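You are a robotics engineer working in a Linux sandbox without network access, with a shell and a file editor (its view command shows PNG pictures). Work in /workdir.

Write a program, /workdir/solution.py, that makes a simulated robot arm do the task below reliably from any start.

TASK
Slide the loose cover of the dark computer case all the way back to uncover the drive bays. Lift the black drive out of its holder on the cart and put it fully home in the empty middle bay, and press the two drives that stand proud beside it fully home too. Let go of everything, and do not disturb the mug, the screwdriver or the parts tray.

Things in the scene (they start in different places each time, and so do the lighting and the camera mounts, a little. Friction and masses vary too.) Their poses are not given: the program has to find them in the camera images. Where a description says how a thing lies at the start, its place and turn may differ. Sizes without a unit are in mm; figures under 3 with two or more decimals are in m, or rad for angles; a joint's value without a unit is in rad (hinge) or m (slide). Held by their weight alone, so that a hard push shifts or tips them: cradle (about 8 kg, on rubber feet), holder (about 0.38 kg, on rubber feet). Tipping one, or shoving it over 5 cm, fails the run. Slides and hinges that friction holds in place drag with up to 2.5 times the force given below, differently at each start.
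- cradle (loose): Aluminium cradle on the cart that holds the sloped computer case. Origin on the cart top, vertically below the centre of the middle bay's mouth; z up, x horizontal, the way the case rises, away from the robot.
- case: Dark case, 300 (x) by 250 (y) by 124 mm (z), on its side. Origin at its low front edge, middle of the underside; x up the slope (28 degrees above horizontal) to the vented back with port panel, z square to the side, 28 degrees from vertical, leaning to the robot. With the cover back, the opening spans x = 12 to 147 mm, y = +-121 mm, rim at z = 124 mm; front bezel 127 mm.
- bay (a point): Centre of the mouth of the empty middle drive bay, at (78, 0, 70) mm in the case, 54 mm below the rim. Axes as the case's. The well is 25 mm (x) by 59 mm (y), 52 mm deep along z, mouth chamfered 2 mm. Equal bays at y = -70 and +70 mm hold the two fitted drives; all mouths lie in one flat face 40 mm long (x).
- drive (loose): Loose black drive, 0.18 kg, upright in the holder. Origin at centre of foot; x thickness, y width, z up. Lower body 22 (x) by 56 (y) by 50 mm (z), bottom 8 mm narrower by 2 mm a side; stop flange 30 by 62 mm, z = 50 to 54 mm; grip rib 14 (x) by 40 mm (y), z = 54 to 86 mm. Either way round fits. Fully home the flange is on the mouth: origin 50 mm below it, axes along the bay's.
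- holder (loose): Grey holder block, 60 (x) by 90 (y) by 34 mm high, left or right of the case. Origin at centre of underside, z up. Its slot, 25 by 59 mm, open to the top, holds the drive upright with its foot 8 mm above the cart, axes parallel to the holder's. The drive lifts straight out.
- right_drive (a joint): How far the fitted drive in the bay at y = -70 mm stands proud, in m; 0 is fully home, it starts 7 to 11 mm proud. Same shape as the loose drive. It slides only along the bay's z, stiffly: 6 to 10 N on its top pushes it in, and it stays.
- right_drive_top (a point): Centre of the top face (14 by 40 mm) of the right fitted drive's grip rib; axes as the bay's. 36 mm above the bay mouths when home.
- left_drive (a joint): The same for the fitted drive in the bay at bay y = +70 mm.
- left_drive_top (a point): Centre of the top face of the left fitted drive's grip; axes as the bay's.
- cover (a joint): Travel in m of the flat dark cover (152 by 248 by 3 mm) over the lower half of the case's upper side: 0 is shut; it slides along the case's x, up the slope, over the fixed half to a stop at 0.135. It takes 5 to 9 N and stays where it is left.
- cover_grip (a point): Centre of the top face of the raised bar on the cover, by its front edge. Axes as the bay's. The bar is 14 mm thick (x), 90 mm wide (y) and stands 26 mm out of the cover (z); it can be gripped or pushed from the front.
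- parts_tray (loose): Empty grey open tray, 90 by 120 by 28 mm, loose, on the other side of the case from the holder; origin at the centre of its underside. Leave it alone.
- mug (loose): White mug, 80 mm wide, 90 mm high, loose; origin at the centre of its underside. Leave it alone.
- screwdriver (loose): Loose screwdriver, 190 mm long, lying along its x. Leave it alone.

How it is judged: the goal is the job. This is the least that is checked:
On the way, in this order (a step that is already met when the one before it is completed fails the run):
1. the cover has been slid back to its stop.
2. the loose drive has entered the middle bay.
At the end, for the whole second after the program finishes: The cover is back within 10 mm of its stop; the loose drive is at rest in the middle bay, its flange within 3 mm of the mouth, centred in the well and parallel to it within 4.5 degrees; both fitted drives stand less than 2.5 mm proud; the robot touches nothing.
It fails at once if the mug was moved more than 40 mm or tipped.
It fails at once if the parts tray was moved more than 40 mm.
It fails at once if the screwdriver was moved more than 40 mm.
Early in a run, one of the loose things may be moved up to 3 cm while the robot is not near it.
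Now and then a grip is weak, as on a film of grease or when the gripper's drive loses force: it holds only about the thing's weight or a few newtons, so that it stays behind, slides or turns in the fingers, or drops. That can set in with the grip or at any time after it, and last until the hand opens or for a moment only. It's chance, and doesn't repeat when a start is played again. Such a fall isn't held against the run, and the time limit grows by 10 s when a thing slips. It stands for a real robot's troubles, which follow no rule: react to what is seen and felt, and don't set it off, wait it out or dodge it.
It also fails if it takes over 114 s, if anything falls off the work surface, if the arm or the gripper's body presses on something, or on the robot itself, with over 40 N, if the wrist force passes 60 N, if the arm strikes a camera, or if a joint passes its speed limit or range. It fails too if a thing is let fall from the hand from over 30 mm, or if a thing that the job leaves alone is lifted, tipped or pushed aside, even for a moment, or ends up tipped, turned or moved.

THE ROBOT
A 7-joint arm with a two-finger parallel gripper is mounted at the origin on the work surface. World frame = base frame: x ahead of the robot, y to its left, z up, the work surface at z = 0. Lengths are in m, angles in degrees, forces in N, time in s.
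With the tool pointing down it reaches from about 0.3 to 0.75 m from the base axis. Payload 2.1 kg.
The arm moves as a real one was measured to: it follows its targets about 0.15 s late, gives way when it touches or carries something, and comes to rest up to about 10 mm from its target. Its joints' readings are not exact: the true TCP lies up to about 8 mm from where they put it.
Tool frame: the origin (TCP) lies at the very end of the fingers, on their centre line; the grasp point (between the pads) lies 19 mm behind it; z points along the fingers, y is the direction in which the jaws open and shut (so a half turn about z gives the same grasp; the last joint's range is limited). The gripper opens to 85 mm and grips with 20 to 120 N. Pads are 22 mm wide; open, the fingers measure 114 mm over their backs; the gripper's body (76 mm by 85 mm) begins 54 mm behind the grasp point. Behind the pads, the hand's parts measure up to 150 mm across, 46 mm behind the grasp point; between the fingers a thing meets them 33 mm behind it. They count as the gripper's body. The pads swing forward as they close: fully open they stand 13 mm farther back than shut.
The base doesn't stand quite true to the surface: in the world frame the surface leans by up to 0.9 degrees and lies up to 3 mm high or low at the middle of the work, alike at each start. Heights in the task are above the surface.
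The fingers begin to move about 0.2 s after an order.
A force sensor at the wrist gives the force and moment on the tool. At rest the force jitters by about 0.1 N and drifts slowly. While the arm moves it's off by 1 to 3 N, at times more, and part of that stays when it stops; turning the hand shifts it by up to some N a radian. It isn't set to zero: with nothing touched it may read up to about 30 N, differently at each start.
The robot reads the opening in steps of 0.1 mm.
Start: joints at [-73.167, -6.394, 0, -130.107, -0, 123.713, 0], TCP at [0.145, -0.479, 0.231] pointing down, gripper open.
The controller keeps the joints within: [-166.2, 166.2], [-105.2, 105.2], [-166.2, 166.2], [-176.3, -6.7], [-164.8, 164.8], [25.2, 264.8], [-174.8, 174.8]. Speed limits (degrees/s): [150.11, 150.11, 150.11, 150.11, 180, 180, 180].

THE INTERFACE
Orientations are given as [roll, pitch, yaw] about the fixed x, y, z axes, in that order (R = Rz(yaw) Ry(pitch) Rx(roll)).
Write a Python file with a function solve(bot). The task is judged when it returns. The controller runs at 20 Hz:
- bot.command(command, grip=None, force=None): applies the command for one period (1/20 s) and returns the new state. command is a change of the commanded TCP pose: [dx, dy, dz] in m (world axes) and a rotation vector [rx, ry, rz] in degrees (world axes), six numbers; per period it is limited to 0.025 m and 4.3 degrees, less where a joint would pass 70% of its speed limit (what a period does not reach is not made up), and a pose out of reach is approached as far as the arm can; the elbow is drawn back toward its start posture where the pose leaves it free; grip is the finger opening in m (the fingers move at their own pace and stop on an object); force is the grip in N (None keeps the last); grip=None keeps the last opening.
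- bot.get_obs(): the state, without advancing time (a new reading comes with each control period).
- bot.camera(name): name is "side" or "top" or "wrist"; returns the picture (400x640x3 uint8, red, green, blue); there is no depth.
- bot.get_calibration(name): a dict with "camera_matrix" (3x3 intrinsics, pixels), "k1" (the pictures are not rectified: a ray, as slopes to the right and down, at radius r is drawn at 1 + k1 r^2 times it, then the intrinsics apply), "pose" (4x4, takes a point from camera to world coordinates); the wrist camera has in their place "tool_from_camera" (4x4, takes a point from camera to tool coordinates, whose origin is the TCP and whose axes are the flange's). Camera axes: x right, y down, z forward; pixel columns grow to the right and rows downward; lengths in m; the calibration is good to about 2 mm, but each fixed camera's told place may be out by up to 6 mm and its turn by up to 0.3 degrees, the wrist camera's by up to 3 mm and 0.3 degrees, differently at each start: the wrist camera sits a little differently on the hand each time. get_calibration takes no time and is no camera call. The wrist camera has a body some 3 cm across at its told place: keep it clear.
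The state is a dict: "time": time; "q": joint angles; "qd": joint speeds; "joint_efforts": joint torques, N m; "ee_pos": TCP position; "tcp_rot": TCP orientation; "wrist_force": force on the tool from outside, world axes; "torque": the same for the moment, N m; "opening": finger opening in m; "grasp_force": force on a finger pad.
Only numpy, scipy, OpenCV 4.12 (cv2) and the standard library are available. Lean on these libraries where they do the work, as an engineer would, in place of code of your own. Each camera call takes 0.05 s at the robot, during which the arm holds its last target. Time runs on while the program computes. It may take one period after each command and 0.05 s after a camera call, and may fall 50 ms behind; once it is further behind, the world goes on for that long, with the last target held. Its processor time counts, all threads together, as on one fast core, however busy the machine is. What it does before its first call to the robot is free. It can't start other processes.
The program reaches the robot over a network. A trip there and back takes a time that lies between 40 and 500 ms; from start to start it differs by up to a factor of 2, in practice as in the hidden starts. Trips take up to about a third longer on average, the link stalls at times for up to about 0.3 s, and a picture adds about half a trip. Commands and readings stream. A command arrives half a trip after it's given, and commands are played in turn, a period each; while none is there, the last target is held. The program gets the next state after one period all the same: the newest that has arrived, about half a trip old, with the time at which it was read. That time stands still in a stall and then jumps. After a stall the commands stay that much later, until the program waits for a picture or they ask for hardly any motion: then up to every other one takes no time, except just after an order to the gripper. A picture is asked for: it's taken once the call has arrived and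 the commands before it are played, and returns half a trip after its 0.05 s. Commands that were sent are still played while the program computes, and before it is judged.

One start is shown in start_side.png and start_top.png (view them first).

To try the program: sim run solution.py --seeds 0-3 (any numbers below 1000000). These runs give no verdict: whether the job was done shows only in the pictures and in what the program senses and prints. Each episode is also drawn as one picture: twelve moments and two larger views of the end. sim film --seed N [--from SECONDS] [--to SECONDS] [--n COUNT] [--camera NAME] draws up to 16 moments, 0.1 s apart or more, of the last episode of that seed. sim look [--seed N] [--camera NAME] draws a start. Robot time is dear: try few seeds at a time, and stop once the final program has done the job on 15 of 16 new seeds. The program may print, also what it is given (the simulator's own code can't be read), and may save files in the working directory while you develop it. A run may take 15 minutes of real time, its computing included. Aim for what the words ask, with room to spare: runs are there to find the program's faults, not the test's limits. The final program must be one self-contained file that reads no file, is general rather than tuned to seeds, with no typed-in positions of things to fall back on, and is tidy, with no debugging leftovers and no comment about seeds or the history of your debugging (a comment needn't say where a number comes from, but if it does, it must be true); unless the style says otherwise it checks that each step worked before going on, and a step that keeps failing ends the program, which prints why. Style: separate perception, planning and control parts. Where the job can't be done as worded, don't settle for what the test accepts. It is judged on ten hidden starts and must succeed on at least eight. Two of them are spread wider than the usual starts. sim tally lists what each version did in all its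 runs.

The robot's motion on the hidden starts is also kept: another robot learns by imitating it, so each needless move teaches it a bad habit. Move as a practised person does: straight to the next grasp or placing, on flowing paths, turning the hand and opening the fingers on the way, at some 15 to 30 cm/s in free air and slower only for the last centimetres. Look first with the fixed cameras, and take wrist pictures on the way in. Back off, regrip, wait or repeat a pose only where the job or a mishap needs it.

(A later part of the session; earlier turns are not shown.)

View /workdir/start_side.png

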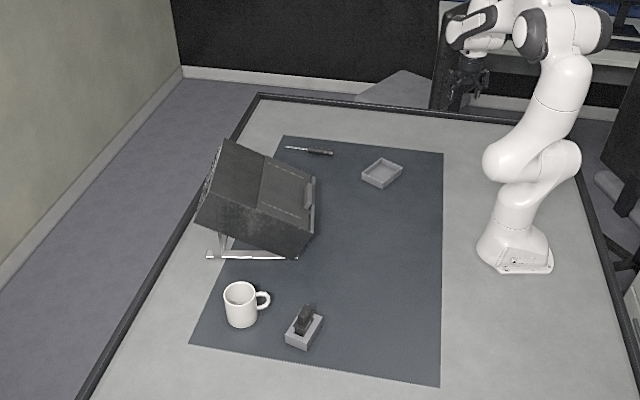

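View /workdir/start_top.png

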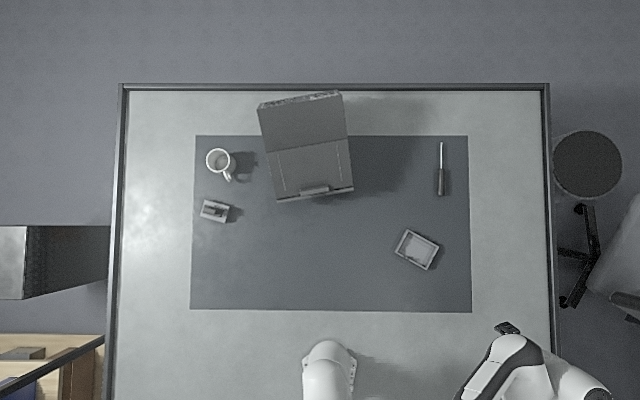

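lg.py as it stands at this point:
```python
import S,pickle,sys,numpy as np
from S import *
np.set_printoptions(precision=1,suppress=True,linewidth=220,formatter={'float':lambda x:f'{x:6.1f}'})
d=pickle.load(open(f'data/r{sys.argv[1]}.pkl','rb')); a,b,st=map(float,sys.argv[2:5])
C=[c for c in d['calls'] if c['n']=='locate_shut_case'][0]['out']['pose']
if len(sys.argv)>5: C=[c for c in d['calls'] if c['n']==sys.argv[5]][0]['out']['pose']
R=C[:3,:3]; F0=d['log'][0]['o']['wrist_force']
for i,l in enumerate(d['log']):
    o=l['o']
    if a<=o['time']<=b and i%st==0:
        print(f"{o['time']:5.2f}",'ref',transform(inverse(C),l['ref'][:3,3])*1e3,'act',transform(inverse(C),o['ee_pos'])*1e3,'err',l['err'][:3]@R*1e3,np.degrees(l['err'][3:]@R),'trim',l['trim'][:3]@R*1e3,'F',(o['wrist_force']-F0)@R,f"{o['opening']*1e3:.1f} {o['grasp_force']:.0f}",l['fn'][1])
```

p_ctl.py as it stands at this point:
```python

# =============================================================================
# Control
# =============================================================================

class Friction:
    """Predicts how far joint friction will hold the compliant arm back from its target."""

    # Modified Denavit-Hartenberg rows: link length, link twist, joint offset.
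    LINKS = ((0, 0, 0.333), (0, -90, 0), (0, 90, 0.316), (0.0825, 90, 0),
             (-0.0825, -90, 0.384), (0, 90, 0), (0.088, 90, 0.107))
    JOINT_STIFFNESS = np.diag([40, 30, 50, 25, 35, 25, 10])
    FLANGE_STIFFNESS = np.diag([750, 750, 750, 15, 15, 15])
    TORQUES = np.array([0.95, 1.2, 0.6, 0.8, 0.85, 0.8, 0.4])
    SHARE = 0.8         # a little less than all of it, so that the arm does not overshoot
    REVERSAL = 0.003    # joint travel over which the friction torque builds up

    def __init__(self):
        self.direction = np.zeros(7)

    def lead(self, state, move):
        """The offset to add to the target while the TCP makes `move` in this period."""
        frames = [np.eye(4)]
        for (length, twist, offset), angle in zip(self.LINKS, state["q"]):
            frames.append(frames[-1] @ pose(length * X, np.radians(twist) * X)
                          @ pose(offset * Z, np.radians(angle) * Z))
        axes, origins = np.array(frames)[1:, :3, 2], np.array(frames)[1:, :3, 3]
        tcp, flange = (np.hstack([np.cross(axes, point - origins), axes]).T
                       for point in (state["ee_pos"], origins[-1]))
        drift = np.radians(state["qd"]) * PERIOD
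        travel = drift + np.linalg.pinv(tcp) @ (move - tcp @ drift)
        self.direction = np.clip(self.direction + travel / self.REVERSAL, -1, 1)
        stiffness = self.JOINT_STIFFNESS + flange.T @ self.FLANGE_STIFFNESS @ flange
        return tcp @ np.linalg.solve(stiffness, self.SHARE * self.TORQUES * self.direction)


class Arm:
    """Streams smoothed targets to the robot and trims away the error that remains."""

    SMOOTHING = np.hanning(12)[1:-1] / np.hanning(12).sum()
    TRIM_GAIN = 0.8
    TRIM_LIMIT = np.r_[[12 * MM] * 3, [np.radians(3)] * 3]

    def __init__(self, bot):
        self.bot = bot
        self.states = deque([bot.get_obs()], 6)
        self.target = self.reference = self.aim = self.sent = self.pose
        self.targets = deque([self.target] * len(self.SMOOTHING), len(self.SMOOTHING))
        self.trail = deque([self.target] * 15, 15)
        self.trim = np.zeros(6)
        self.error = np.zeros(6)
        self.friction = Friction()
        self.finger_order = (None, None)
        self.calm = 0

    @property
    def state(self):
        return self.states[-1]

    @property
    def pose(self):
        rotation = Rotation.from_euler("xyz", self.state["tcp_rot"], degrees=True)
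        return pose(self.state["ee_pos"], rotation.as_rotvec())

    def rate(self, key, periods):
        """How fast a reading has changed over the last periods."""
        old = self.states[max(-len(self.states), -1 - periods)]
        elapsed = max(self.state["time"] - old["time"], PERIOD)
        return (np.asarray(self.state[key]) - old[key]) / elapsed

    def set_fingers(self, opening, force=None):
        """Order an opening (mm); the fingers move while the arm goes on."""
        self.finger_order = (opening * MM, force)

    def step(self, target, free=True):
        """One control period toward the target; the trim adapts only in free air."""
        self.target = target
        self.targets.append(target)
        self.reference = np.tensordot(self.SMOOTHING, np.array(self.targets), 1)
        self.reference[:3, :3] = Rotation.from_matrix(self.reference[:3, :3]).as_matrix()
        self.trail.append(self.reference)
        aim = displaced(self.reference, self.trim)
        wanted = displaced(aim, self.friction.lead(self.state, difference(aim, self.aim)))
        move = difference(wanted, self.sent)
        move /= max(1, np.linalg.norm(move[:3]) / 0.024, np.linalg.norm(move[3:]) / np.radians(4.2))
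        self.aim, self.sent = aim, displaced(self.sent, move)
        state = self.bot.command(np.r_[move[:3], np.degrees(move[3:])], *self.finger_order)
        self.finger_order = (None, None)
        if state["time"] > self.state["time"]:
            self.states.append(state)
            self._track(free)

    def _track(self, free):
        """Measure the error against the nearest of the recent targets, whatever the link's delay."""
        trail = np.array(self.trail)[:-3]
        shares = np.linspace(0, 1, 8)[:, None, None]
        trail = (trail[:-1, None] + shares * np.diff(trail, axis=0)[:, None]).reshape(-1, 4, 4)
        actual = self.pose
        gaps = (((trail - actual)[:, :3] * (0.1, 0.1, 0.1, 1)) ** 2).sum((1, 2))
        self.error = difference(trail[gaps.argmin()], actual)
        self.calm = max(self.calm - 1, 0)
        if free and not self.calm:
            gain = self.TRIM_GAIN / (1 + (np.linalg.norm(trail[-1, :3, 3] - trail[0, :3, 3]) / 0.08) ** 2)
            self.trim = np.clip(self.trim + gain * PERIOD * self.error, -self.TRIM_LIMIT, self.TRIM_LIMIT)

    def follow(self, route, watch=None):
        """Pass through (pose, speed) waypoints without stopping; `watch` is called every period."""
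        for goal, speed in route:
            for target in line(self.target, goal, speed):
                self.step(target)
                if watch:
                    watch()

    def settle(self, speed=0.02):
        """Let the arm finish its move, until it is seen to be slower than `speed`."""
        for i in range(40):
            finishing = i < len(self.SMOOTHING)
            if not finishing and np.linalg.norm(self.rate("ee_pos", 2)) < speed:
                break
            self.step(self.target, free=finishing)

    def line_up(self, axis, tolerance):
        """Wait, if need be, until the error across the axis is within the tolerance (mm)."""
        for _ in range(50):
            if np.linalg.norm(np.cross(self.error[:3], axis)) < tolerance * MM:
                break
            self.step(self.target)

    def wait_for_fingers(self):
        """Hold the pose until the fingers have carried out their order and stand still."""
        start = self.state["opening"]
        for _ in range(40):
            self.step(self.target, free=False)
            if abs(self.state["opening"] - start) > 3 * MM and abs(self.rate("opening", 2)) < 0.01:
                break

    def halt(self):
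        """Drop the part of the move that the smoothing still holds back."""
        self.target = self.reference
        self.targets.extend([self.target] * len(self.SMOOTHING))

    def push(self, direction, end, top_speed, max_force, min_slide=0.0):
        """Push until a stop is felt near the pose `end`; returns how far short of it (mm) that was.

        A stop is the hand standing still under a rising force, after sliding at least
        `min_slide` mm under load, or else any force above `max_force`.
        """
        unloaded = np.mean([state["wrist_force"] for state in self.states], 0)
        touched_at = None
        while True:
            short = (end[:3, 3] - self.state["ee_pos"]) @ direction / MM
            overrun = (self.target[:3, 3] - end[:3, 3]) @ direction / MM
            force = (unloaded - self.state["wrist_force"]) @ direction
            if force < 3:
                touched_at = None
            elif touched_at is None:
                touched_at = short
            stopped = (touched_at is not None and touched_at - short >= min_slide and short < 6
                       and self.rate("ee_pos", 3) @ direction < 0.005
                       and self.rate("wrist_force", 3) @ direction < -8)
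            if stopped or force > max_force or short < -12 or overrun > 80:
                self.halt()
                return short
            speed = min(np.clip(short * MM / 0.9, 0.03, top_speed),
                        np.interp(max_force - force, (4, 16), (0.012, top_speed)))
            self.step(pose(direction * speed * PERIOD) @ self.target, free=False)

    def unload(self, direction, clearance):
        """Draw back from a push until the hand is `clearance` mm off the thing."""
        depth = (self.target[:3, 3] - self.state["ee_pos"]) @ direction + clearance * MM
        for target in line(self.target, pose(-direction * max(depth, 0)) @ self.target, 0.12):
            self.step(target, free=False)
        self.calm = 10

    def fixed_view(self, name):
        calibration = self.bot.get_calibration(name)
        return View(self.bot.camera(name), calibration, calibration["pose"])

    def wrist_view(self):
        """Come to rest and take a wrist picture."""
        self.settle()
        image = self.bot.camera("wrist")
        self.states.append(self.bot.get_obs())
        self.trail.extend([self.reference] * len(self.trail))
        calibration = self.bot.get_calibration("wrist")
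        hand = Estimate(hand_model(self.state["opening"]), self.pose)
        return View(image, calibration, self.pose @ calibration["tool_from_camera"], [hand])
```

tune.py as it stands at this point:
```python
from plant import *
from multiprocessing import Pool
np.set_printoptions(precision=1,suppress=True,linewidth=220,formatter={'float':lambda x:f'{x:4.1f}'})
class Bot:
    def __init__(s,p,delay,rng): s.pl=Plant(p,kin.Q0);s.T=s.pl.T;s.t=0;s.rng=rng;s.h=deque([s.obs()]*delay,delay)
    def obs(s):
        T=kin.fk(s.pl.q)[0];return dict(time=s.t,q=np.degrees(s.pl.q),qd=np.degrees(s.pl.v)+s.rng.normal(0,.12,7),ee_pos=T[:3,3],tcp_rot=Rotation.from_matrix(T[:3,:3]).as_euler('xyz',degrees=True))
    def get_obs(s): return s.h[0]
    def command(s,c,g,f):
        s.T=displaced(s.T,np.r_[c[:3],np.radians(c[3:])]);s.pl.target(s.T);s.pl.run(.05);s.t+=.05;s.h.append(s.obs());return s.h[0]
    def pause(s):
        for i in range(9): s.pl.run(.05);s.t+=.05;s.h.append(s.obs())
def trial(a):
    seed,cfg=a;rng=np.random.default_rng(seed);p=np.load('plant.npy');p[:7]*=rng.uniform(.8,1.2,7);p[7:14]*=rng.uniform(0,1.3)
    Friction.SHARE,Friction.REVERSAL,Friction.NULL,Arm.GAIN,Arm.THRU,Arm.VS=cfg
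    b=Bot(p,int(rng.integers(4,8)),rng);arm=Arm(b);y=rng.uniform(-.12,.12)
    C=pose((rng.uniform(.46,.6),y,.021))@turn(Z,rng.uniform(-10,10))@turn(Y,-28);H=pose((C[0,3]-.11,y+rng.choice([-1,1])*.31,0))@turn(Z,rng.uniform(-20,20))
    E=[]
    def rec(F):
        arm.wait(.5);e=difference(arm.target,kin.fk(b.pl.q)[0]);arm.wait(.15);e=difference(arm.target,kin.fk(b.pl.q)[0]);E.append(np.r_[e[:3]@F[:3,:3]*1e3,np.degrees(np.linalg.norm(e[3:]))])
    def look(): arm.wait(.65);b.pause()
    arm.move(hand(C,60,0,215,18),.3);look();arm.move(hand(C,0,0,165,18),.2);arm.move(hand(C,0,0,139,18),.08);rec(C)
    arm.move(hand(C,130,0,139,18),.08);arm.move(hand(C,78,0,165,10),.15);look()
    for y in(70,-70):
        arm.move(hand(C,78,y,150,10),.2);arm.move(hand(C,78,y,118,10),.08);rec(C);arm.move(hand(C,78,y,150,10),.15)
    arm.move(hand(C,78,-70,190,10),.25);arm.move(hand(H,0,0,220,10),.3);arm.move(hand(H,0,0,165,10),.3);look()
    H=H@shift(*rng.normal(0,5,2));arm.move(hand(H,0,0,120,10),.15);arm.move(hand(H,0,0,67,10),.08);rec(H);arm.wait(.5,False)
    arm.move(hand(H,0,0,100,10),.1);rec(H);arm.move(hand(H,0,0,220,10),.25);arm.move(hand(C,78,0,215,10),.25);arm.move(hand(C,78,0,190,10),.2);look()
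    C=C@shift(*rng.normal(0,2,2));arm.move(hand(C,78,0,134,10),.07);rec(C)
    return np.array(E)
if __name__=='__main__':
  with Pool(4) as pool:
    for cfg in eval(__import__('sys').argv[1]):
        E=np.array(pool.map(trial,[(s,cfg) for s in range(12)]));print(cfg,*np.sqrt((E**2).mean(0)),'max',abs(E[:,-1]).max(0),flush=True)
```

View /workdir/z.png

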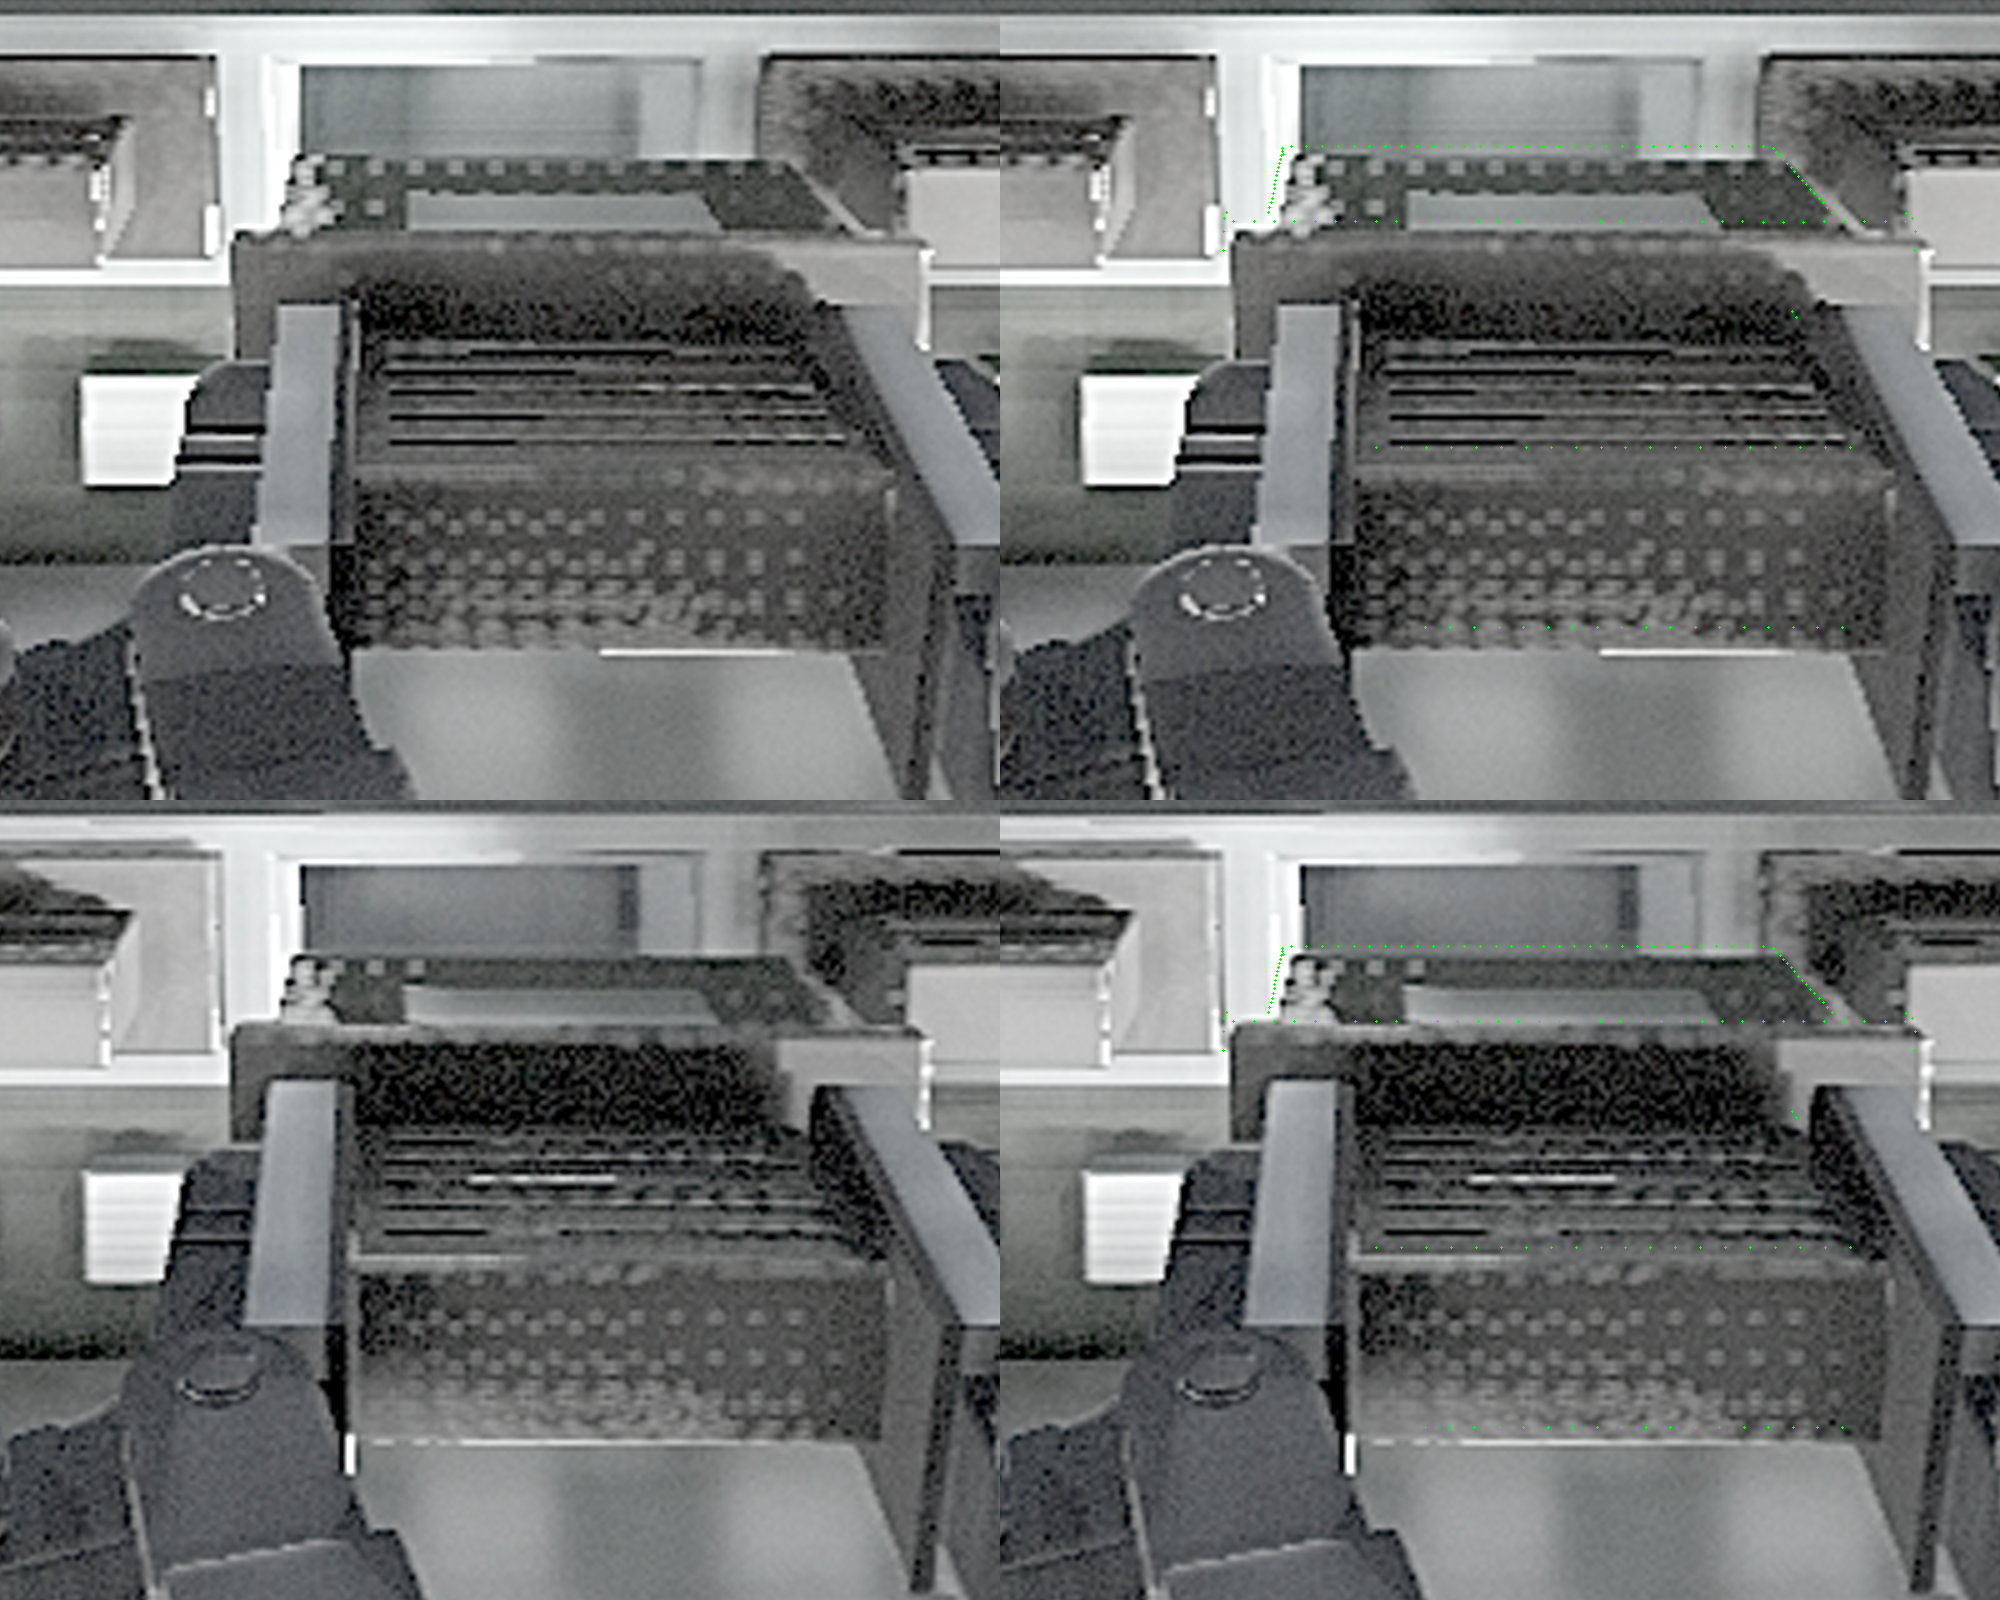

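```bash
cd /workdir; python3 lg.py 3 3.4 19 3 | cut -c1-175
```

```text
 3.41 ref [  32.3  -95.2  225.5] act [  13.7 -199.8  231.5] err [   0.4    0.0    1.6] [   0.2   -0.6    0.4] trim [   0.1    0.1    0.9] F [  -0.3    0.2    0.1] 0.0 0 follow
 3.54 ref [  34.2  -54.7  225.5] act [  21.6 -164.9  227.4] err [   0.2    0.9    2.1] [   0.0   -0.6    0.2] trim [   0.1    0.2    1.0] F [  -0.8    0.9    0.2] 0.0 0 follow
 3.71 ref [  33.9  -17.4  226.6] act [  28.7 -120.8  224.5] err [   0.4    1.0    2.3] [  -0.1   -0.6   -0.1] trim [   0.1    0.2    1.0] F [   0.2    0.3   -0.1] 0.0 0 settle
 3.85 ref [  33.7    3.0  227.3] act [  32.8  -82.6  223.5] err [   0.7    0.9    1.7] [  -0.2   -0.6   -0.3] trim [   0.1    0.2    1.1] F [  -0.5   -0.5    0.1] 0.0 0 settle
 4.01 ref [  33.6    6.4  227.4] act [  33.9  -39.8  223.8] err [   0.3    0.5    2.0] [  -0.1   -0.6   -0.1] trim [   0.1    0.2    1.1] F [   0.2   -0.5    0.3] 0.0 0 settle
 4.14 ref [  33.6    6.4  227.4] act [  32.8   -7.9  225.4] err [   0.8    0.2    1.8] [   0.1   -0.6    0.4] trim [   0.1    0.2    1.2] F [  -0.5    0.9   -1.0] 0.0 0 settle
 4.28 ref [  33.6    6.4  227.4] act [  31.4    9.4  227.2] err [   2.0   -1.4    0.4] [   0.1   -0.5    0.5] trim [   0.1    0.2    1.2] F [  -0.4    1.2    0.1] 0.0 0 settle
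 4.98 ref [  33.6    6.4  227.3] act [  31.4    6.2  228.4] err [   2.5   -3.5   -0.1] [   0.1   -0.4    0.0] trim [   0.1    0.2    1.2] F [  -0.7    0.1    0.1] 0.0 0 follow
 5.16 ref [  31.0    5.9  223.2] act [  31.4    6.2  228.3] err [   2.2    0.3   -0.9] [  -0.0   -0.2   -0.3] trim [   0.4    0.3    1.1] F [  -0.6   -0.0    0.1] 0.0 0 follow
 5.26 ref [  21.7    4.3  208.6] act [  31.4    6.2  228.3] err [   2.0    0.2   -1.3] [  -0.1   -0.2   -0.3] trim [   0.6    0.3    0.9] F [  -0.5    0.1    0.1] 0.0 0 follow
 5.44 ref [   8.6    2.1  187.5] act [  31.3    6.0  228.0] err [   2.0    0.3   -1.2] [  -0.1   -0.2   -0.3] trim [   0.9    0.3    0.8] F [  -0.3    0.1    0.5] 0.0 0 follow
 5.59 ref [  -0.4    0.5  168.9] act [  27.9    4.8  223.3] err [   2.1    0.7   -1.3] [   0.0   -0.2   -0.3] trim [   1.1    0.4    0.7] F [   0.1    0.1    0.9] 0.0 0 follow
 5.76 ref [  -2.2    0.0  155.1] act [  15.4    1.7  205.1] err [   2.4    1.6   -2.0] [   0.2   -0.4   -0.3] trim [   1.2    0.5    0.5] F [   0.1    0.0    1.2] 0.0 0 push
 5.91 ref [   1.8    0.0  145.3] act [   1.0   -0.1  182.3] err [   3.2    1.6   -2.2] [   0.3   -0.6   -0.3] trim [   1.2    0.5    0.5] F [  -2.0    0.4    0.4] 0.0 0 push
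 6.04 ref [  14.1    0.0  141.3] act [  -5.8   -1.3  165.6] err [   4.0    1.4   -1.5] [   0.1   -0.6   -0.3] trim [   1.2    0.5    0.5] F [  -1.2   -0.7    0.4] 0.0 0 push
 6.19 ref [  31.6   -0.0  141.0] act [  -5.9   -1.3  153.4] err [   4.1    1.5    0.1] [   0.1   -0.3   -0.2] trim [   1.2    0.5    0.5] F [  -1.0   -0.4    0.1] 0.0 0 push
 6.33 ref [  49.6   -0.0  141.0] act [  -0.3   -0.6  147.0] err [   2.1    0.9    1.0] [   0.0   -0.1   -0.2] trim [   1.2    0.5    0.5] F [  -1.5    0.1    0.1] 0.0 0 push
 6.48 ref [  67.6   -0.0  141.0] act [  12.1    0.2  143.6] err [  -0.4   -0.2   -2.0] [  -0.2    0.4   -0.2] trim [   1.2    0.5    0.5] F [  -8.5    0.6   10.3] -0.0 6 push
 6.65 ref [  85.6   -0.0  141.0] act [  18.6    0.0  144.3] err [  -0.7   -0.1   -2.9] [  -0.0   -1.0   -0.2] trim [   1.2    0.5    0.5] F [ -10.6    0.6    1.9] 0.0 5 push
 6.80 ref [ 103.6   -0.0  141.0] act [  35.5   -0.0  144.3] err [  -0.1   -0.0   -3.4] [  -0.0   -1.3   -0.3] trim [   1.2    0.5    0.5] F [ -10.0    0.1    1.0] 0.0 5 push
 6.95 ref [ 121.5   -0.0  141.0] act [  54.1    0.0  144.3] err [   0.1   -0.0   -3.3] [  -0.1   -1.3   -0.2] trim [   1.2    0.5    0.5] F [ -10.1    0.4    1.0] 0.0 5 push
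 7.07 ref [ 138.3   -0.0  141.0] act [  68.1   -0.0  144.2] err [   0.0    0.0   -3.2] [  -0.1   -1.3   -0.2] trim [   1.2    0.5    0.5] F [  -9.5   -0.3    1.3] 0.0 5 push
 7.24 ref [ 152.7   -0.0  141.0] act [  88.7   -0.0  144.2] err [  -0.1    0.0   -3.2] [  -0.1   -1.3   -0.2] trim [   1.2    0.5    0.5] F [  -9.7    0.0    0.4] 0.0 5 push
 7.36 ref [ 164.2   -0.0  141.0] act [ 102.5   -0.0  144.2] err [   0.2    0.1   -3.2] [  -0.1   -1.4   -0.2] trim [   1.2    0.5    0.5] F [  -9.9   -0.1    1.0] 0.0 4 push
 7.56 ref [ 172.9   -0.0  141.0] act [ 124.6   -0.0  144.2] err [   0.4    0.0   -3.2] [  -0.1   -1.4   -0.1] trim [   1.2    0.5    0.5] F [  -9.3   -0.5    1.0] 0.0 5 push
 7.71 ref [ 179.0   -0.0  141.0] act [ 138.5   -0.1  144.1] err [   0.3    0.0   -3.2] [  -0.0   -1.4    0.0] trim [   1.2    0.5    0.5] F [  -9.5   -0.3    1.8] 0.0 5 push
 7.86 ref [ 183.8   -0.0  141.0] act [ 139.7   -0.3  144.6] err [   0.1    0.2   -3.4] [   0.1   -2.5    0.0] trim [   1.2    0.5    0.5] F [ -17.4   -0.2    4.1] 0.0 8 push
 8.00 ref [ 184.8   -0.0  141.0] act [ 139.8   -0.4  144.8] err [  12.9    0.4   -3.7] [   0.3   -3.6   -0.0] trim [   1.2    0.5    0.5] F [ -20.5    0.2    4.6] 0.0 10 unloa
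 8.16 ref [ 178.8   -0.0  141.0] act [ 139.9   -0.6  145.1] err [  24.4    0.5   -4.0] [   0.5   -4.7   -0.1] trim [   1.2    0.5    0.5] F [ -23.4    0.3    4.6] 0.0 11 unloa
 8.28 ref [ 164.0   -0.0  141.0] act [ 139.9   -0.7  145.2] err [  33.0    0.7   -4.2] [   0.6   -5.4   -0.2] trim [   1.2    0.5    0.5] F [ -24.7    0.7    5.2] 0.0 12 unloa
 8.46 ref [ 145.9    0.1  141.0] act [ 139.6   -0.7  145.1] err [  29.9    0.7   -4.2] [   0.6   -5.7   -0.3] trim [   1.2    0.5    0.5] F [ -22.9    0.1    7.6] 0.0 12 follo
 8.59 ref [ 128.7    4.5  142.5] act [ 139.1   -0.6  144.9] err [  12.7    0.7   -4.0] [   0.6   -5.7   -0.3] trim [   1.2    0.5    0.5] F [ -17.5   -0.0    9.3] 0.0 10 follo
 8.73 ref [ 114.1   20.1  147.9] act [ 138.5   -0.5  144.5] err [   1.2    1.2   -3.5] [   0.5   -5.0   -0.3] trim [   1.2    0.5    0.5] F [  -9.6   -0.1    8.4] -0.0 6 follo
 8.89 ref [ 101.1   42.7  155.6] act [ 137.7    0.1  143.3] err [   0.2    1.2   -2.6] [   0.4   -2.7   -0.3] trim [   1.2    0.5    0.5] F [  -0.2   -0.6    1.2] 0.0 0 settle
 9.03 ref [  90.6   61.6  162.1] act [ 128.9    6.2  138.4] err [   0.1   -0.4    1.7] [   0.1   -1.0   -0.4] trim [   1.3    0.5    0.5] F [   0.3   -0.3   -0.9] 0.0 0 settle
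 9.20 ref [  86.4   69.4  164.8] act [ 113.7   28.0  139.9] err [  -0.8   -4.4    8.0] [  -0.3   -0.9   -0.3] trim [   1.2    0.3    0.9] F [  -0.1   -0.4   -0.3] 0.0 0 settle
 9.34 ref [  86.0   70.0  165.0] act [ 102.0   50.5  149.3] err [  -2.0   -5.5    8.2] [  -0.0   -1.1   -0.6] trim [   1.1    0.0    1.4] F [  -0.7    0.1    1.0] 0.0 0 settle
 9.47 ref [  86.0   70.0  165.0] act [  91.0   66.7  158.0] err [  -1.8   -3.6    5.2] [   0.2   -1.2   -0.7] trim [   1.1   -0.1    1.6] F [  -1.2    0.5    0.9] 0.0 0 settle
 9.60 ref [  86.0   70.0  165.0] act [  85.1   71.0  162.7] err [  -0.0   -1.9    3.2] [   0.4   -1.0   -0.6] trim [   1.1   -0.1    1.6] F [  -1.2    0.5    0.7] 0.0 0 settle
10.28 ref [  85.9   70.0  164.9] act [  85.2   68.6  164.2] err [   1.7    0.1    0.5] [   0.4   -0.1   -0.3] trim [   1.1   -0.1    1.6] F [  -0.6   -0.0    0.2] 0.0 0 follow
10.44 ref [  83.9   70.4  161.2] act [  85.3   68.6  164.2] err [   0.8    1.4    0.8] [   0.4    0.1   -0.2] trim [   1.2    0.1    1.7] F [  -0.7   -0.0    0.1] 0.0 0 follow
10.59 ref [  79.7   71.3  150.2] act [  85.3   68.6  164.2] err [   0.2    1.5   -0.1] [   0.3    0.1   -0.2] trim [   1.2    0.2    1.7] F [  -0.6    0.1    0.1] 0.0 0 follow
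10.74 ref [  77.7   71.6  137.3] act [  84.5   68.7  163.9] err [   0.3    1.5   -0.2] [   0.3    0.1   -0.2] trim [   1.2    0.4    1.7] F [  -0.3    0.1   -0.0] 0.0 0 push
10.92 ref [  77.6   71.4  127.2] act [  79.8   69.4  158.9] err [   1.9    1.5   -0.8] [   0.2    0.0   -0.2] trim [   1.2    0.4    1.7] F [  -0.5   -0.5    0.9] 0.0 0 push
11.04 ref [  77.7   71.3  120.1] act [  75.7   70.0  149.9] err [   3.3    1.4   -1.3] [   0.2   -0.1   -0.2] trim [   1.2    0.4    1.7] F [  -0.4    0.4    0.8] 0.0 0 push
11.18 ref [  77.7   71.2  114.1] act [  73.2   70.0  137.2] err [   4.0    1.4   -0.4] [   0.1   -0.1   -0.2] trim [   1.2    0.4    1.7] F [  -0.7    0.8   -0.4] 0.0 0 push
11.36 ref [  77.7   71.2  108.2] act [  74.4   69.7  125.4] err [   3.7    1.8   -0.0] [   0.0   -0.1   -0.1] trim [   1.2    0.4    1.7] F [  -0.5    0.1    0.1] 0.0 0 push
11.52 ref [  77.7   71.1  103.0] act [  75.4   70.0  119.7] err [   2.5    1.4   -0.1] [   0.0   -0.1   -0.0] trim [   1.2    0.4    1.7] F [  -2.6   -0.5    9.6] -0.0 5 push
11.64 ref [  77.7   71.0   98.4] act [  75.5   70.0  119.5] err [   2.2    1.2   -0.0] [   0.1   -0.0   -0.0] trim [   1.2    0.4    1.7] F [  -3.9   -0.9   10.2] -0.0 5 push
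11.80 ref [  77.7   71.0   93.9] act [  75.2   69.9  118.7] err [   2.4    1.4    0.0] [   0.2   -0.0   -0.1] trim [   1.2    0.4    1.7] F [  -2.6   -0.1   11.0] -0.0 5 push
11.97 ref [  77.8   70.9   89.4] act [  75.2   69.9  114.4] err [   2.5    1.4   -2.2] [   0.2   -0.0   -0.1] trim [   1.2    0.4    1.7] F [  -2.2    0.2   10.8] -0.0 5 push
12.08 ref [  77.8   70.8   84.9] act [  75.2   69.9  110.2] err [   2.5    1.2   -4.1] [   0.2    0.0   -0.1] trim [   1.2    0.4    1.7] F [  -2.3   -0.0   10.9] -0.0 5 push
12.27 ref [  77.8   70.8   80.5] act [  75.5   70.1  109.3] err [   2.3    1.0   -6.2] [   0.2    0.0   -0.0] trim [   1.2    0.4    1.7] F [  -7.5   -1.7   24.8] -0.0 12 push
12.42 ref [  77.8   70.8   82.1] act [  75.4   70.0  109.2] err [   2.3    1.0  -10.8] [   0.2    0.0   -0.0] trim [   1.2    0.4    1.7] F [  -7.0   -1.3   26.9] -0.0 13 unlo
12.57 ref [  77.7   70.9   91.4] act [  75.2   70.0  109.1] err [   2.5    0.9  -15.2] [   0.3    0.0   -0.1] trim [   1.2    0.4    1.7] F [  -6.7   -1.1   30.8] -0.0 15 unlo
12.71 ref [  77.7   71.2  108.6] act [  75.2   70.0  109.0] err [   2.5    0.9  -19.6] [   0.3    0.0   -0.1] trim [   1.2    0.4    1.7] F [  -6.7   -1.2   31.3] -0.0 16 unlo
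12.85 ref [  77.6   71.3  127.3] act [  75.2   70.0  109.2] err [   2.5    1.0   -6.6] [   0.3    0.0   -0.1] trim [   1.2    0.4    1.7] F [  -5.2   -1.0   25.9] -0.0 13 foll
12.99 ref [  77.6   66.6  142.7] act [  75.3   70.0  109.7] err [   2.4    1.2   -0.0] [   0.3    0.1   -0.1] trim [   1.2    0.4    1.7] F [  -3.4   -0.2   11.1] -0.0 5 follo
13.17 ref [  77.5   49.1  149.4] act [  77.2   70.6  112.3] err [   1.8    1.0   -0.3] [   0.2    0.2   -0.1] trim [   1.2    0.4    1.7] F [  -1.0   -0.1   -1.0] 0.0 0 follow
13.31 ref [  77.4   23.6  150.6] act [  81.8   71.5  124.7] err [  -2.7   -0.2    0.2] [   0.1    0.6   -0.1] trim [   1.2    0.4    1.7] F [  -0.9    0.1    0.0] 0.0 0 follow
13.47 ref [  77.3   -2.6  151.3] act [  83.3   63.6  143.2] err [  -5.7    1.4    0.6] [   0.1    0.7   -0.0] trim [   0.8    0.4    1.7] F [   0.2    1.1    0.6] 0.0 0 follow
13.62 ref [  77.2  -28.9  152.0] act [  81.2   41.1  150.5] err [  -5.0   -0.1   -0.3] [   0.2    0.7    0.1] trim [   0.4    0.4    1.7] F [  -1.3   -0.3   -0.1] 0.0 0 follow
13.77 ref [  77.1  -52.9  151.6] act [  77.7   10.7  149.9] err [  -1.2    0.5    0.3] [   0.4    0.1    0.2] trim [   0.3    0.4    1.7] F [  -0.8   -1.2    1.2] 0.0 0 follow
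13.90 ref [  77.1  -66.1  146.0] act [  76.9  -12.8  149.3] err [   0.2    0.5    1.9] [   0.4   -0.2    0.3] trim [   0.3    0.5    1.8] F [  -0.7   -0.3   -0.4] 0.0 0 follow
14.06 ref [  77.1  -68.5  135.5] act [  76.4  -39.3  150.0] err [   0.7   -0.2    2.3] [   0.3   -0.3    0.3] trim [   0.3    0.5    1.8] F [  -1.7    0.4    1.5] 0.0 0 push
14.21 ref [  77.2  -68.6  126.5] act [  75.8  -61.5  150.1] err [   1.1   -0.3    0.8] [   0.2   -0.3    0.3] trim [   0.3    0.5    1.8] F [  -0.9   -1.0    0.4] 0.0 0 push
14.31 ref [  77.2  -68.7  120.0] act [  74.9  -68.9  148.7] err [   2.1    2.5   -2.7] [   0.0   -0.3    0.2] trim [   0.3    0.5    1.8] F [  -0.4   -0.7    0.3] 0.0 0 push
14.51 ref [  77.2  -68.8  114.1] act [  72.9  -70.2  137.7] err [   3.7    2.1   -0.6] [  -0.1   -0.2    0.0] trim [   0.3    0.5    1.8] F [  -1.0    0.5    0.3] 0.0 0 push
14.64 ref [  77.2  -68.8  108.4] act [  72.6  -70.1  128.5] err [   4.6    1.6   -0.0] [  -0.0   -0.2   -0.1] trim [   0.3    0.5    1.8] F [  -0.8   -0.3    0.0] 0.0 0 push
14.82 ref [  77.2  -68.9  103.4] act [  73.5  -69.2  120.0] err [   3.9    0.8    0.1] [  -0.0   -0.1   -0.1] trim [   0.3    0.5    1.8] F [  -0.6   -0.0    0.4] 0.0 0 push
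14.93 ref [  77.3  -69.0   98.8] act [  73.7  -69.1  118.8] err [   3.5    0.5    0.1] [  -0.0   -0.2   -0.1] trim [   0.3    0.5    1.8] F [  -3.8   -0.3   10.2] -0.0 5 push
14.93 ref [  77.3  -69.0   94.3] act [  73.7  -69.1  118.8] err [   3.5    0.4    0.1] [  -0.0   -0.2   -0.1] trim [   0.3    0.5    1.8] F [  -3.8   -0.3   10.2] -0.0 5 push
15.27 ref [  77.3  -69.1   89.9] act [  73.5  -69.2  115.1] err [   3.7    0.4   -2.3] [  -0.1   -0.2   -0.1] trim [   0.3    0.5    1.8] F [  -2.4   -0.2   11.0] -0.0 5 push
15.42 ref [  77.3  -69.2   85.4] act [  73.5  -69.2  112.1] err [   3.7    0.3   -4.5] [  -0.1   -0.2   -0.1] trim [   0.3    0.5    1.8] F [  -2.2    0.2   10.8] -0.0 5 push
15.57 ref [  77.3  -69.2   80.9] act [  73.6  -69.2  110.2] err [   3.8    0.2   -6.8] [  -0.1   -0.2   -0.1] trim [   0.3    0.5    1.8] F [  -5.4    0.1   22.1] -0.0 11 push
15.72 ref [  77.3  -69.3   76.5] act [  73.6  -69.2  110.2] err [   3.7    0.2  -11.3] [  -0.1   -0.2   -0.1] trim [   0.3    0.5    1.8] F [  -5.4   -0.1   22.1] -0.0 11 push
15.86 ref [  77.3  -69.3   75.7] act [  73.5  -69.2  110.0] err [   3.8    0.2  -15.7] [  -0.2   -0.2   -0.1] trim [   0.3    0.5    1.8] F [  -5.1   -0.0   25.8] -0.0 13 unlo
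16.02 ref [  77.3  -69.2   81.9] act [  73.4  -69.2  109.9] err [   3.8    0.1  -20.1] [  -0.2   -0.2   -0.1] trim [   0.3    0.5    1.8] F [  -5.7   -0.2   30.9] -0.0 15 unlo
16.17 ref [  77.3  -69.0   97.2] act [  73.4  -69.2  109.7] err [   3.9    0.0  -24.5] [  -0.2   -0.2   -0.1] trim [   0.3    0.5    1.8] F [  -6.5   -0.1   35.7] -0.0 18 unlo
16.31 ref [  77.2  -68.7  115.8] act [  73.4  -69.3  109.7] err [   3.9    0.2  -18.3] [  -0.2   -0.2   -0.1] trim [   0.3    0.5    1.8] F [  -6.9    0.0   37.8] -0.0 19 unlo
16.43 ref [  77.1  -68.8  134.8] act [  73.4  -69.3  109.7] err [   3.8    0.5   -0.1] [  -0.2   -0.2   -0.1] trim [   0.3    0.5    1.8] F [  -7.1   -0.0   37.1] -0.0 18 foll
16.59 ref [  77.0  -72.3  156.1] act [  73.5  -69.3  110.1] err [   3.8    0.4   -0.4] [  -0.2   -0.2   -0.1] trim [   0.3    0.5    1.8] F [  -4.6    0.3   21.8] -0.0 11 foll
16.74 ref [  73.7  -86.0  177.5] act [  73.7  -69.2  110.8] err [   3.6    0.4   -0.1] [  -0.2   -0.2   -0.1] trim [   0.3    0.5    1.8] F [  -2.4    0.2    2.8] -0.0 1 follo
16.92 ref [  62.4 -114.1  189.5] act [  78.1  -69.1  117.6] err [   0.9    0.4    0.0] [  -0.3    0.2   -0.1] trim [   0.3    0.5    1.8] F [  -0.7    0.9   -0.8] 0.0 0 follow
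17.04 ref [  46.0 -150.2  194.9] act [  81.7  -69.0  132.9] err [  -3.6    0.4   -0.4] [  -0.3    0.5   -0.1] trim [   0.2    0.5    1.8] F [   0.0    0.7   -0.1] 10.8 0 follo
17.20 ref [  29.1 -187.0  199.6] act [  82.3  -74.2  159.0] err [  -5.7    0.4   -0.1] [  -0.3    0.5    0.1] trim [  -0.1    0.5    1.8] F [  -0.1    1.2   -0.3] 34.6 0 follo
17.37 ref [  12.3 -223.4  203.7] act [  73.7  -97.3  184.0] err [  -3.8    2.1   -0.1] [  -0.1    0.3    0.3] trim [  -0.3    0.6    1.8] F [  -0.3    0.1    0.3] 59.3 0 follo
17.50 ref [  -3.8 -254.8  202.2] act [  58.1 -129.0  195.0] err [  -2.2    1.3   -2.5] [   0.3    1.4   -0.4] trim [  -0.4    0.6    1.8] F [  -0.6   -0.0   -0.6] 66.0 0 follo
17.67 ref [ -18.6 -278.3  191.6] act [  35.7 -171.7  204.4] err [   0.7    1.9   -6.0] [   0.6    2.2   -1.0] trim [  -0.4    0.7    1.7] F [  -0.1   -1.0    0.3] 66.0 0 settl
17.77 ref [ -30.4 -295.1  180.2] act [  23.7 -195.5  208.7] err [   1.9    1.9   -7.9] [   0.6    2.5   -1.1] trim [  -0.4    0.7    1.4] F [   0.6    0.2    0.4] 66.0 0 settl
17.97 ref [ -35.2 -301.9  175.6] act [   2.6 -241.2  209.0] err [   2.3    1.9   -6.4] [   0.7    2.6   -1.2] trim [  -0.3    0.8    1.2] F [   0.3   -0.7    0.6] 66.0 0 settl
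18.11 ref [ -35.5 -302.5  175.2] act [ -11.0 -268.9  199.2] err [   0.6    1.7   -2.5] [   0.8    2.0   -1.1] trim [  -0.2    0.9    1.0] F [  -0.7   -1.0   -0.1] 66.0 0 settl
18.22 ref [ -35.5 -302.5  175.2] act [ -24.2 -283.2  189.9] err [   1.0    0.2   -1.5] [   0.6    1.2   -0.6] trim [  -0.2    0.9    1.0] F [   0.4   -1.0   -0.3] 66.0 0 settl
18.42 ref [ -35.5 -302.5  175.2] act [ -39.9 -299.5  178.2] err [   5.0   -2.0   -2.5] [   0.2   -0.1   -0.1] trim [  -0.2    0.9    1.0] F [  -1.3   -0.3    0.1] 66.0 0 settl
18.57 ref [ -35.5 -302.5  175.2] act [ -40.9 -302.4  175.7] err [   5.9   -0.2   -0.8] [   0.0   -0.2    0.1] trim [  -0.2    0.9    1.0] F [  -0.4   -0.1    0.0] 66.0 0 settl
```

```bash
cd /workdir; python3 - <<'E'
s=open('p_ctl.py').read()
s=s.replace('''        return tcp @ np.linalg.solve(stiffness, self.SHARE * self.TORQUES * self.direction)''','''        damping = self.JOINT_DAMPING + flange.T @ self.FLANGE_DAMPING @ flange
        velocity = np.linalg.pinv(tcp) @ move / PERIOD
        torques = self.SHARE * self.TORQUES * self.direction + self.DD*damping @ velocity
        return tcp @ (np.linalg.solve(stiffness, torques) - self.LAG * velocity)''')
s=s.replace('''    TORQUES =''','''    JOINT_DAMPING = np.diag([4.5, 6.7, 5.6, 5.6, 3.4, 2.2, 1.1])
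    FLANGE_DAMPING = np.diag([35, 35, 35, 2, 2, 2])
    LAG = 0.1
    DD = 1
    TORQUES =''')
open('p_ctl.py','w').write(s)
t=open('tune.py').read()
a=t.index("    Friction.SHARE");b=t.index("if __name__")
t=t[:a]+'''    Friction.SHARE,Friction.DD,Friction.LAG=cfg
    b=Bot(p,int(rng.integers(4,8)),rng);arm=Arm(b);y=rng.uniform(-.12,.12)
    C=pose((rng.uniform(.46,.6),y,.021))@turn(Z,rng.uniform(-10,10))@turn(Y,-28);H=pose((C[0,3]-.11,y+rng.choice([-1,1])*.31,0))@turn(Z,rng.uniform(-20,20))
    E=[];W=[]
    def down(F,route,z0,z1):
        e=[];goal=route[-1][0]
        def w():
            d=difference(kin.fk(b.pl.q)[0],goal)[:3]@F[:3,:3]*1e3
            if z1<d[2]<z0: e.append(d[:2])
        arm.follow(route,w)
        for i in range(12): arm.step(arm.target);w()
        E.append(np.abs(e).max(0))
    def look():
        t=b.t;arm.settle();x=kin.fk(b.pl.q)[0];W.append(b.t-t);b.pause();W.append(np.linalg.norm(difference(kin.fk(b.pl.q)[0],x)[:3])*1e3);arm.states.append(b.get_obs())
    arm.follow(route_to_case(arm.target,C));look();down(C,route_to_bar(C,8),15,-9)
    arm.follow([(pushing_pose(C,135),.1),(bay_view(C,LEFT),BRISK)]);look()
    for k in(LEFT,RIGHT):
        down(C,[(pressing_pose(C,k,40),BRISK),(pressing_pose(C,k,16),SLOW),(pressing_pose(C,k,0),.04)],12,3);arm.follow([(pressing_pose(C,k,40),.12)])
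    arm.follow(route_to_holder(C,H));look();H=H@shift(*rng.normal(0,5,2));down(H,route_to_grasp(H),10,-9)
    arm.follow(route_to_bay(C,H,GRASP));look();C=C@shift(*rng.normal(0,2,2))
    down(C,[(drive_at(C,78,0,80,GRASP),.07),(drive_at(C,78,0,50,GRASP),.04)],22,8)
    return np.array(E+[np.reshape(W,(-1,2)).mean(0)*(10,1)])
'''+t[b:].replace("abs(E[:,-1])","abs(E[:,-2])")
open('tune.py','w').write(t)
E
cat p_head.py p_per.py p_mod.py p_plan.py p_ctl.py p_task.py > S.py; OPENBLAS_NUM_THREADS=1 python3 tune.py "[(.8,0,0),(.8,1,.15),(.8,1,.1),(.8,1,.05),(.8,.7,.07),(.8,.6,.09),(.9,1,.12)]"
```

```text
(0.8, 0, 0) [ 4.1  1.7] [ 1.2  1.4] [ 4.8 140.5] [ 1.5  1.4] [ 1.0  0.3] [ 7.3  0.3] max [ 1.7  0.9]
(0.8, 1, 0.15) [ 2.5  1.4] [ 0.6  0.7] [ 1.4 140.2] [ 1.0  1.1] [ 0.4  0.4] [ 7.8  0.3] max [ 0.8  0.9]
(0.8, 1, 0.1) [ 2.5  1.4] [ 0.5  0.8] [ 1.7 140.0] [ 0.7  0.8] [ 0.4  0.3] [ 7.4  0.2] max [ 0.7  0.9]
(0.8, 1, 0.05) [ 3.1  1.4] [ 0.6  0.8] [ 1.0  0.9] [ 0.6  0.7] [ 0.5  0.4] [ 6.8  0.3] max [ 0.9  0.7]
(0.8, 0.7, 0.07) [ 3.0  1.5] [ 0.6  0.9] [ 2.7 140.2] [ 0.9  0.9] [ 0.5  0.4] [ 7.3  0.2] max [ 1.2  0.7]
(0.8, 0.6, 0.09) [ 3.0  1.4] [ 0.8  1.0] [ 3.0 140.4] [ 1.1  1.1] [ 0.5  0.3] [ 7.5  0.2] max [ 1.1  0.7]
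(0.9, 1, 0.12) [ 2.3  1.5] [ 0.5  0.7] [ 0.9 139.9] [ 0.8  0.8] [ 0.6  0.4] [ 7.5  0.2] max [ 1.1  0.8]
```

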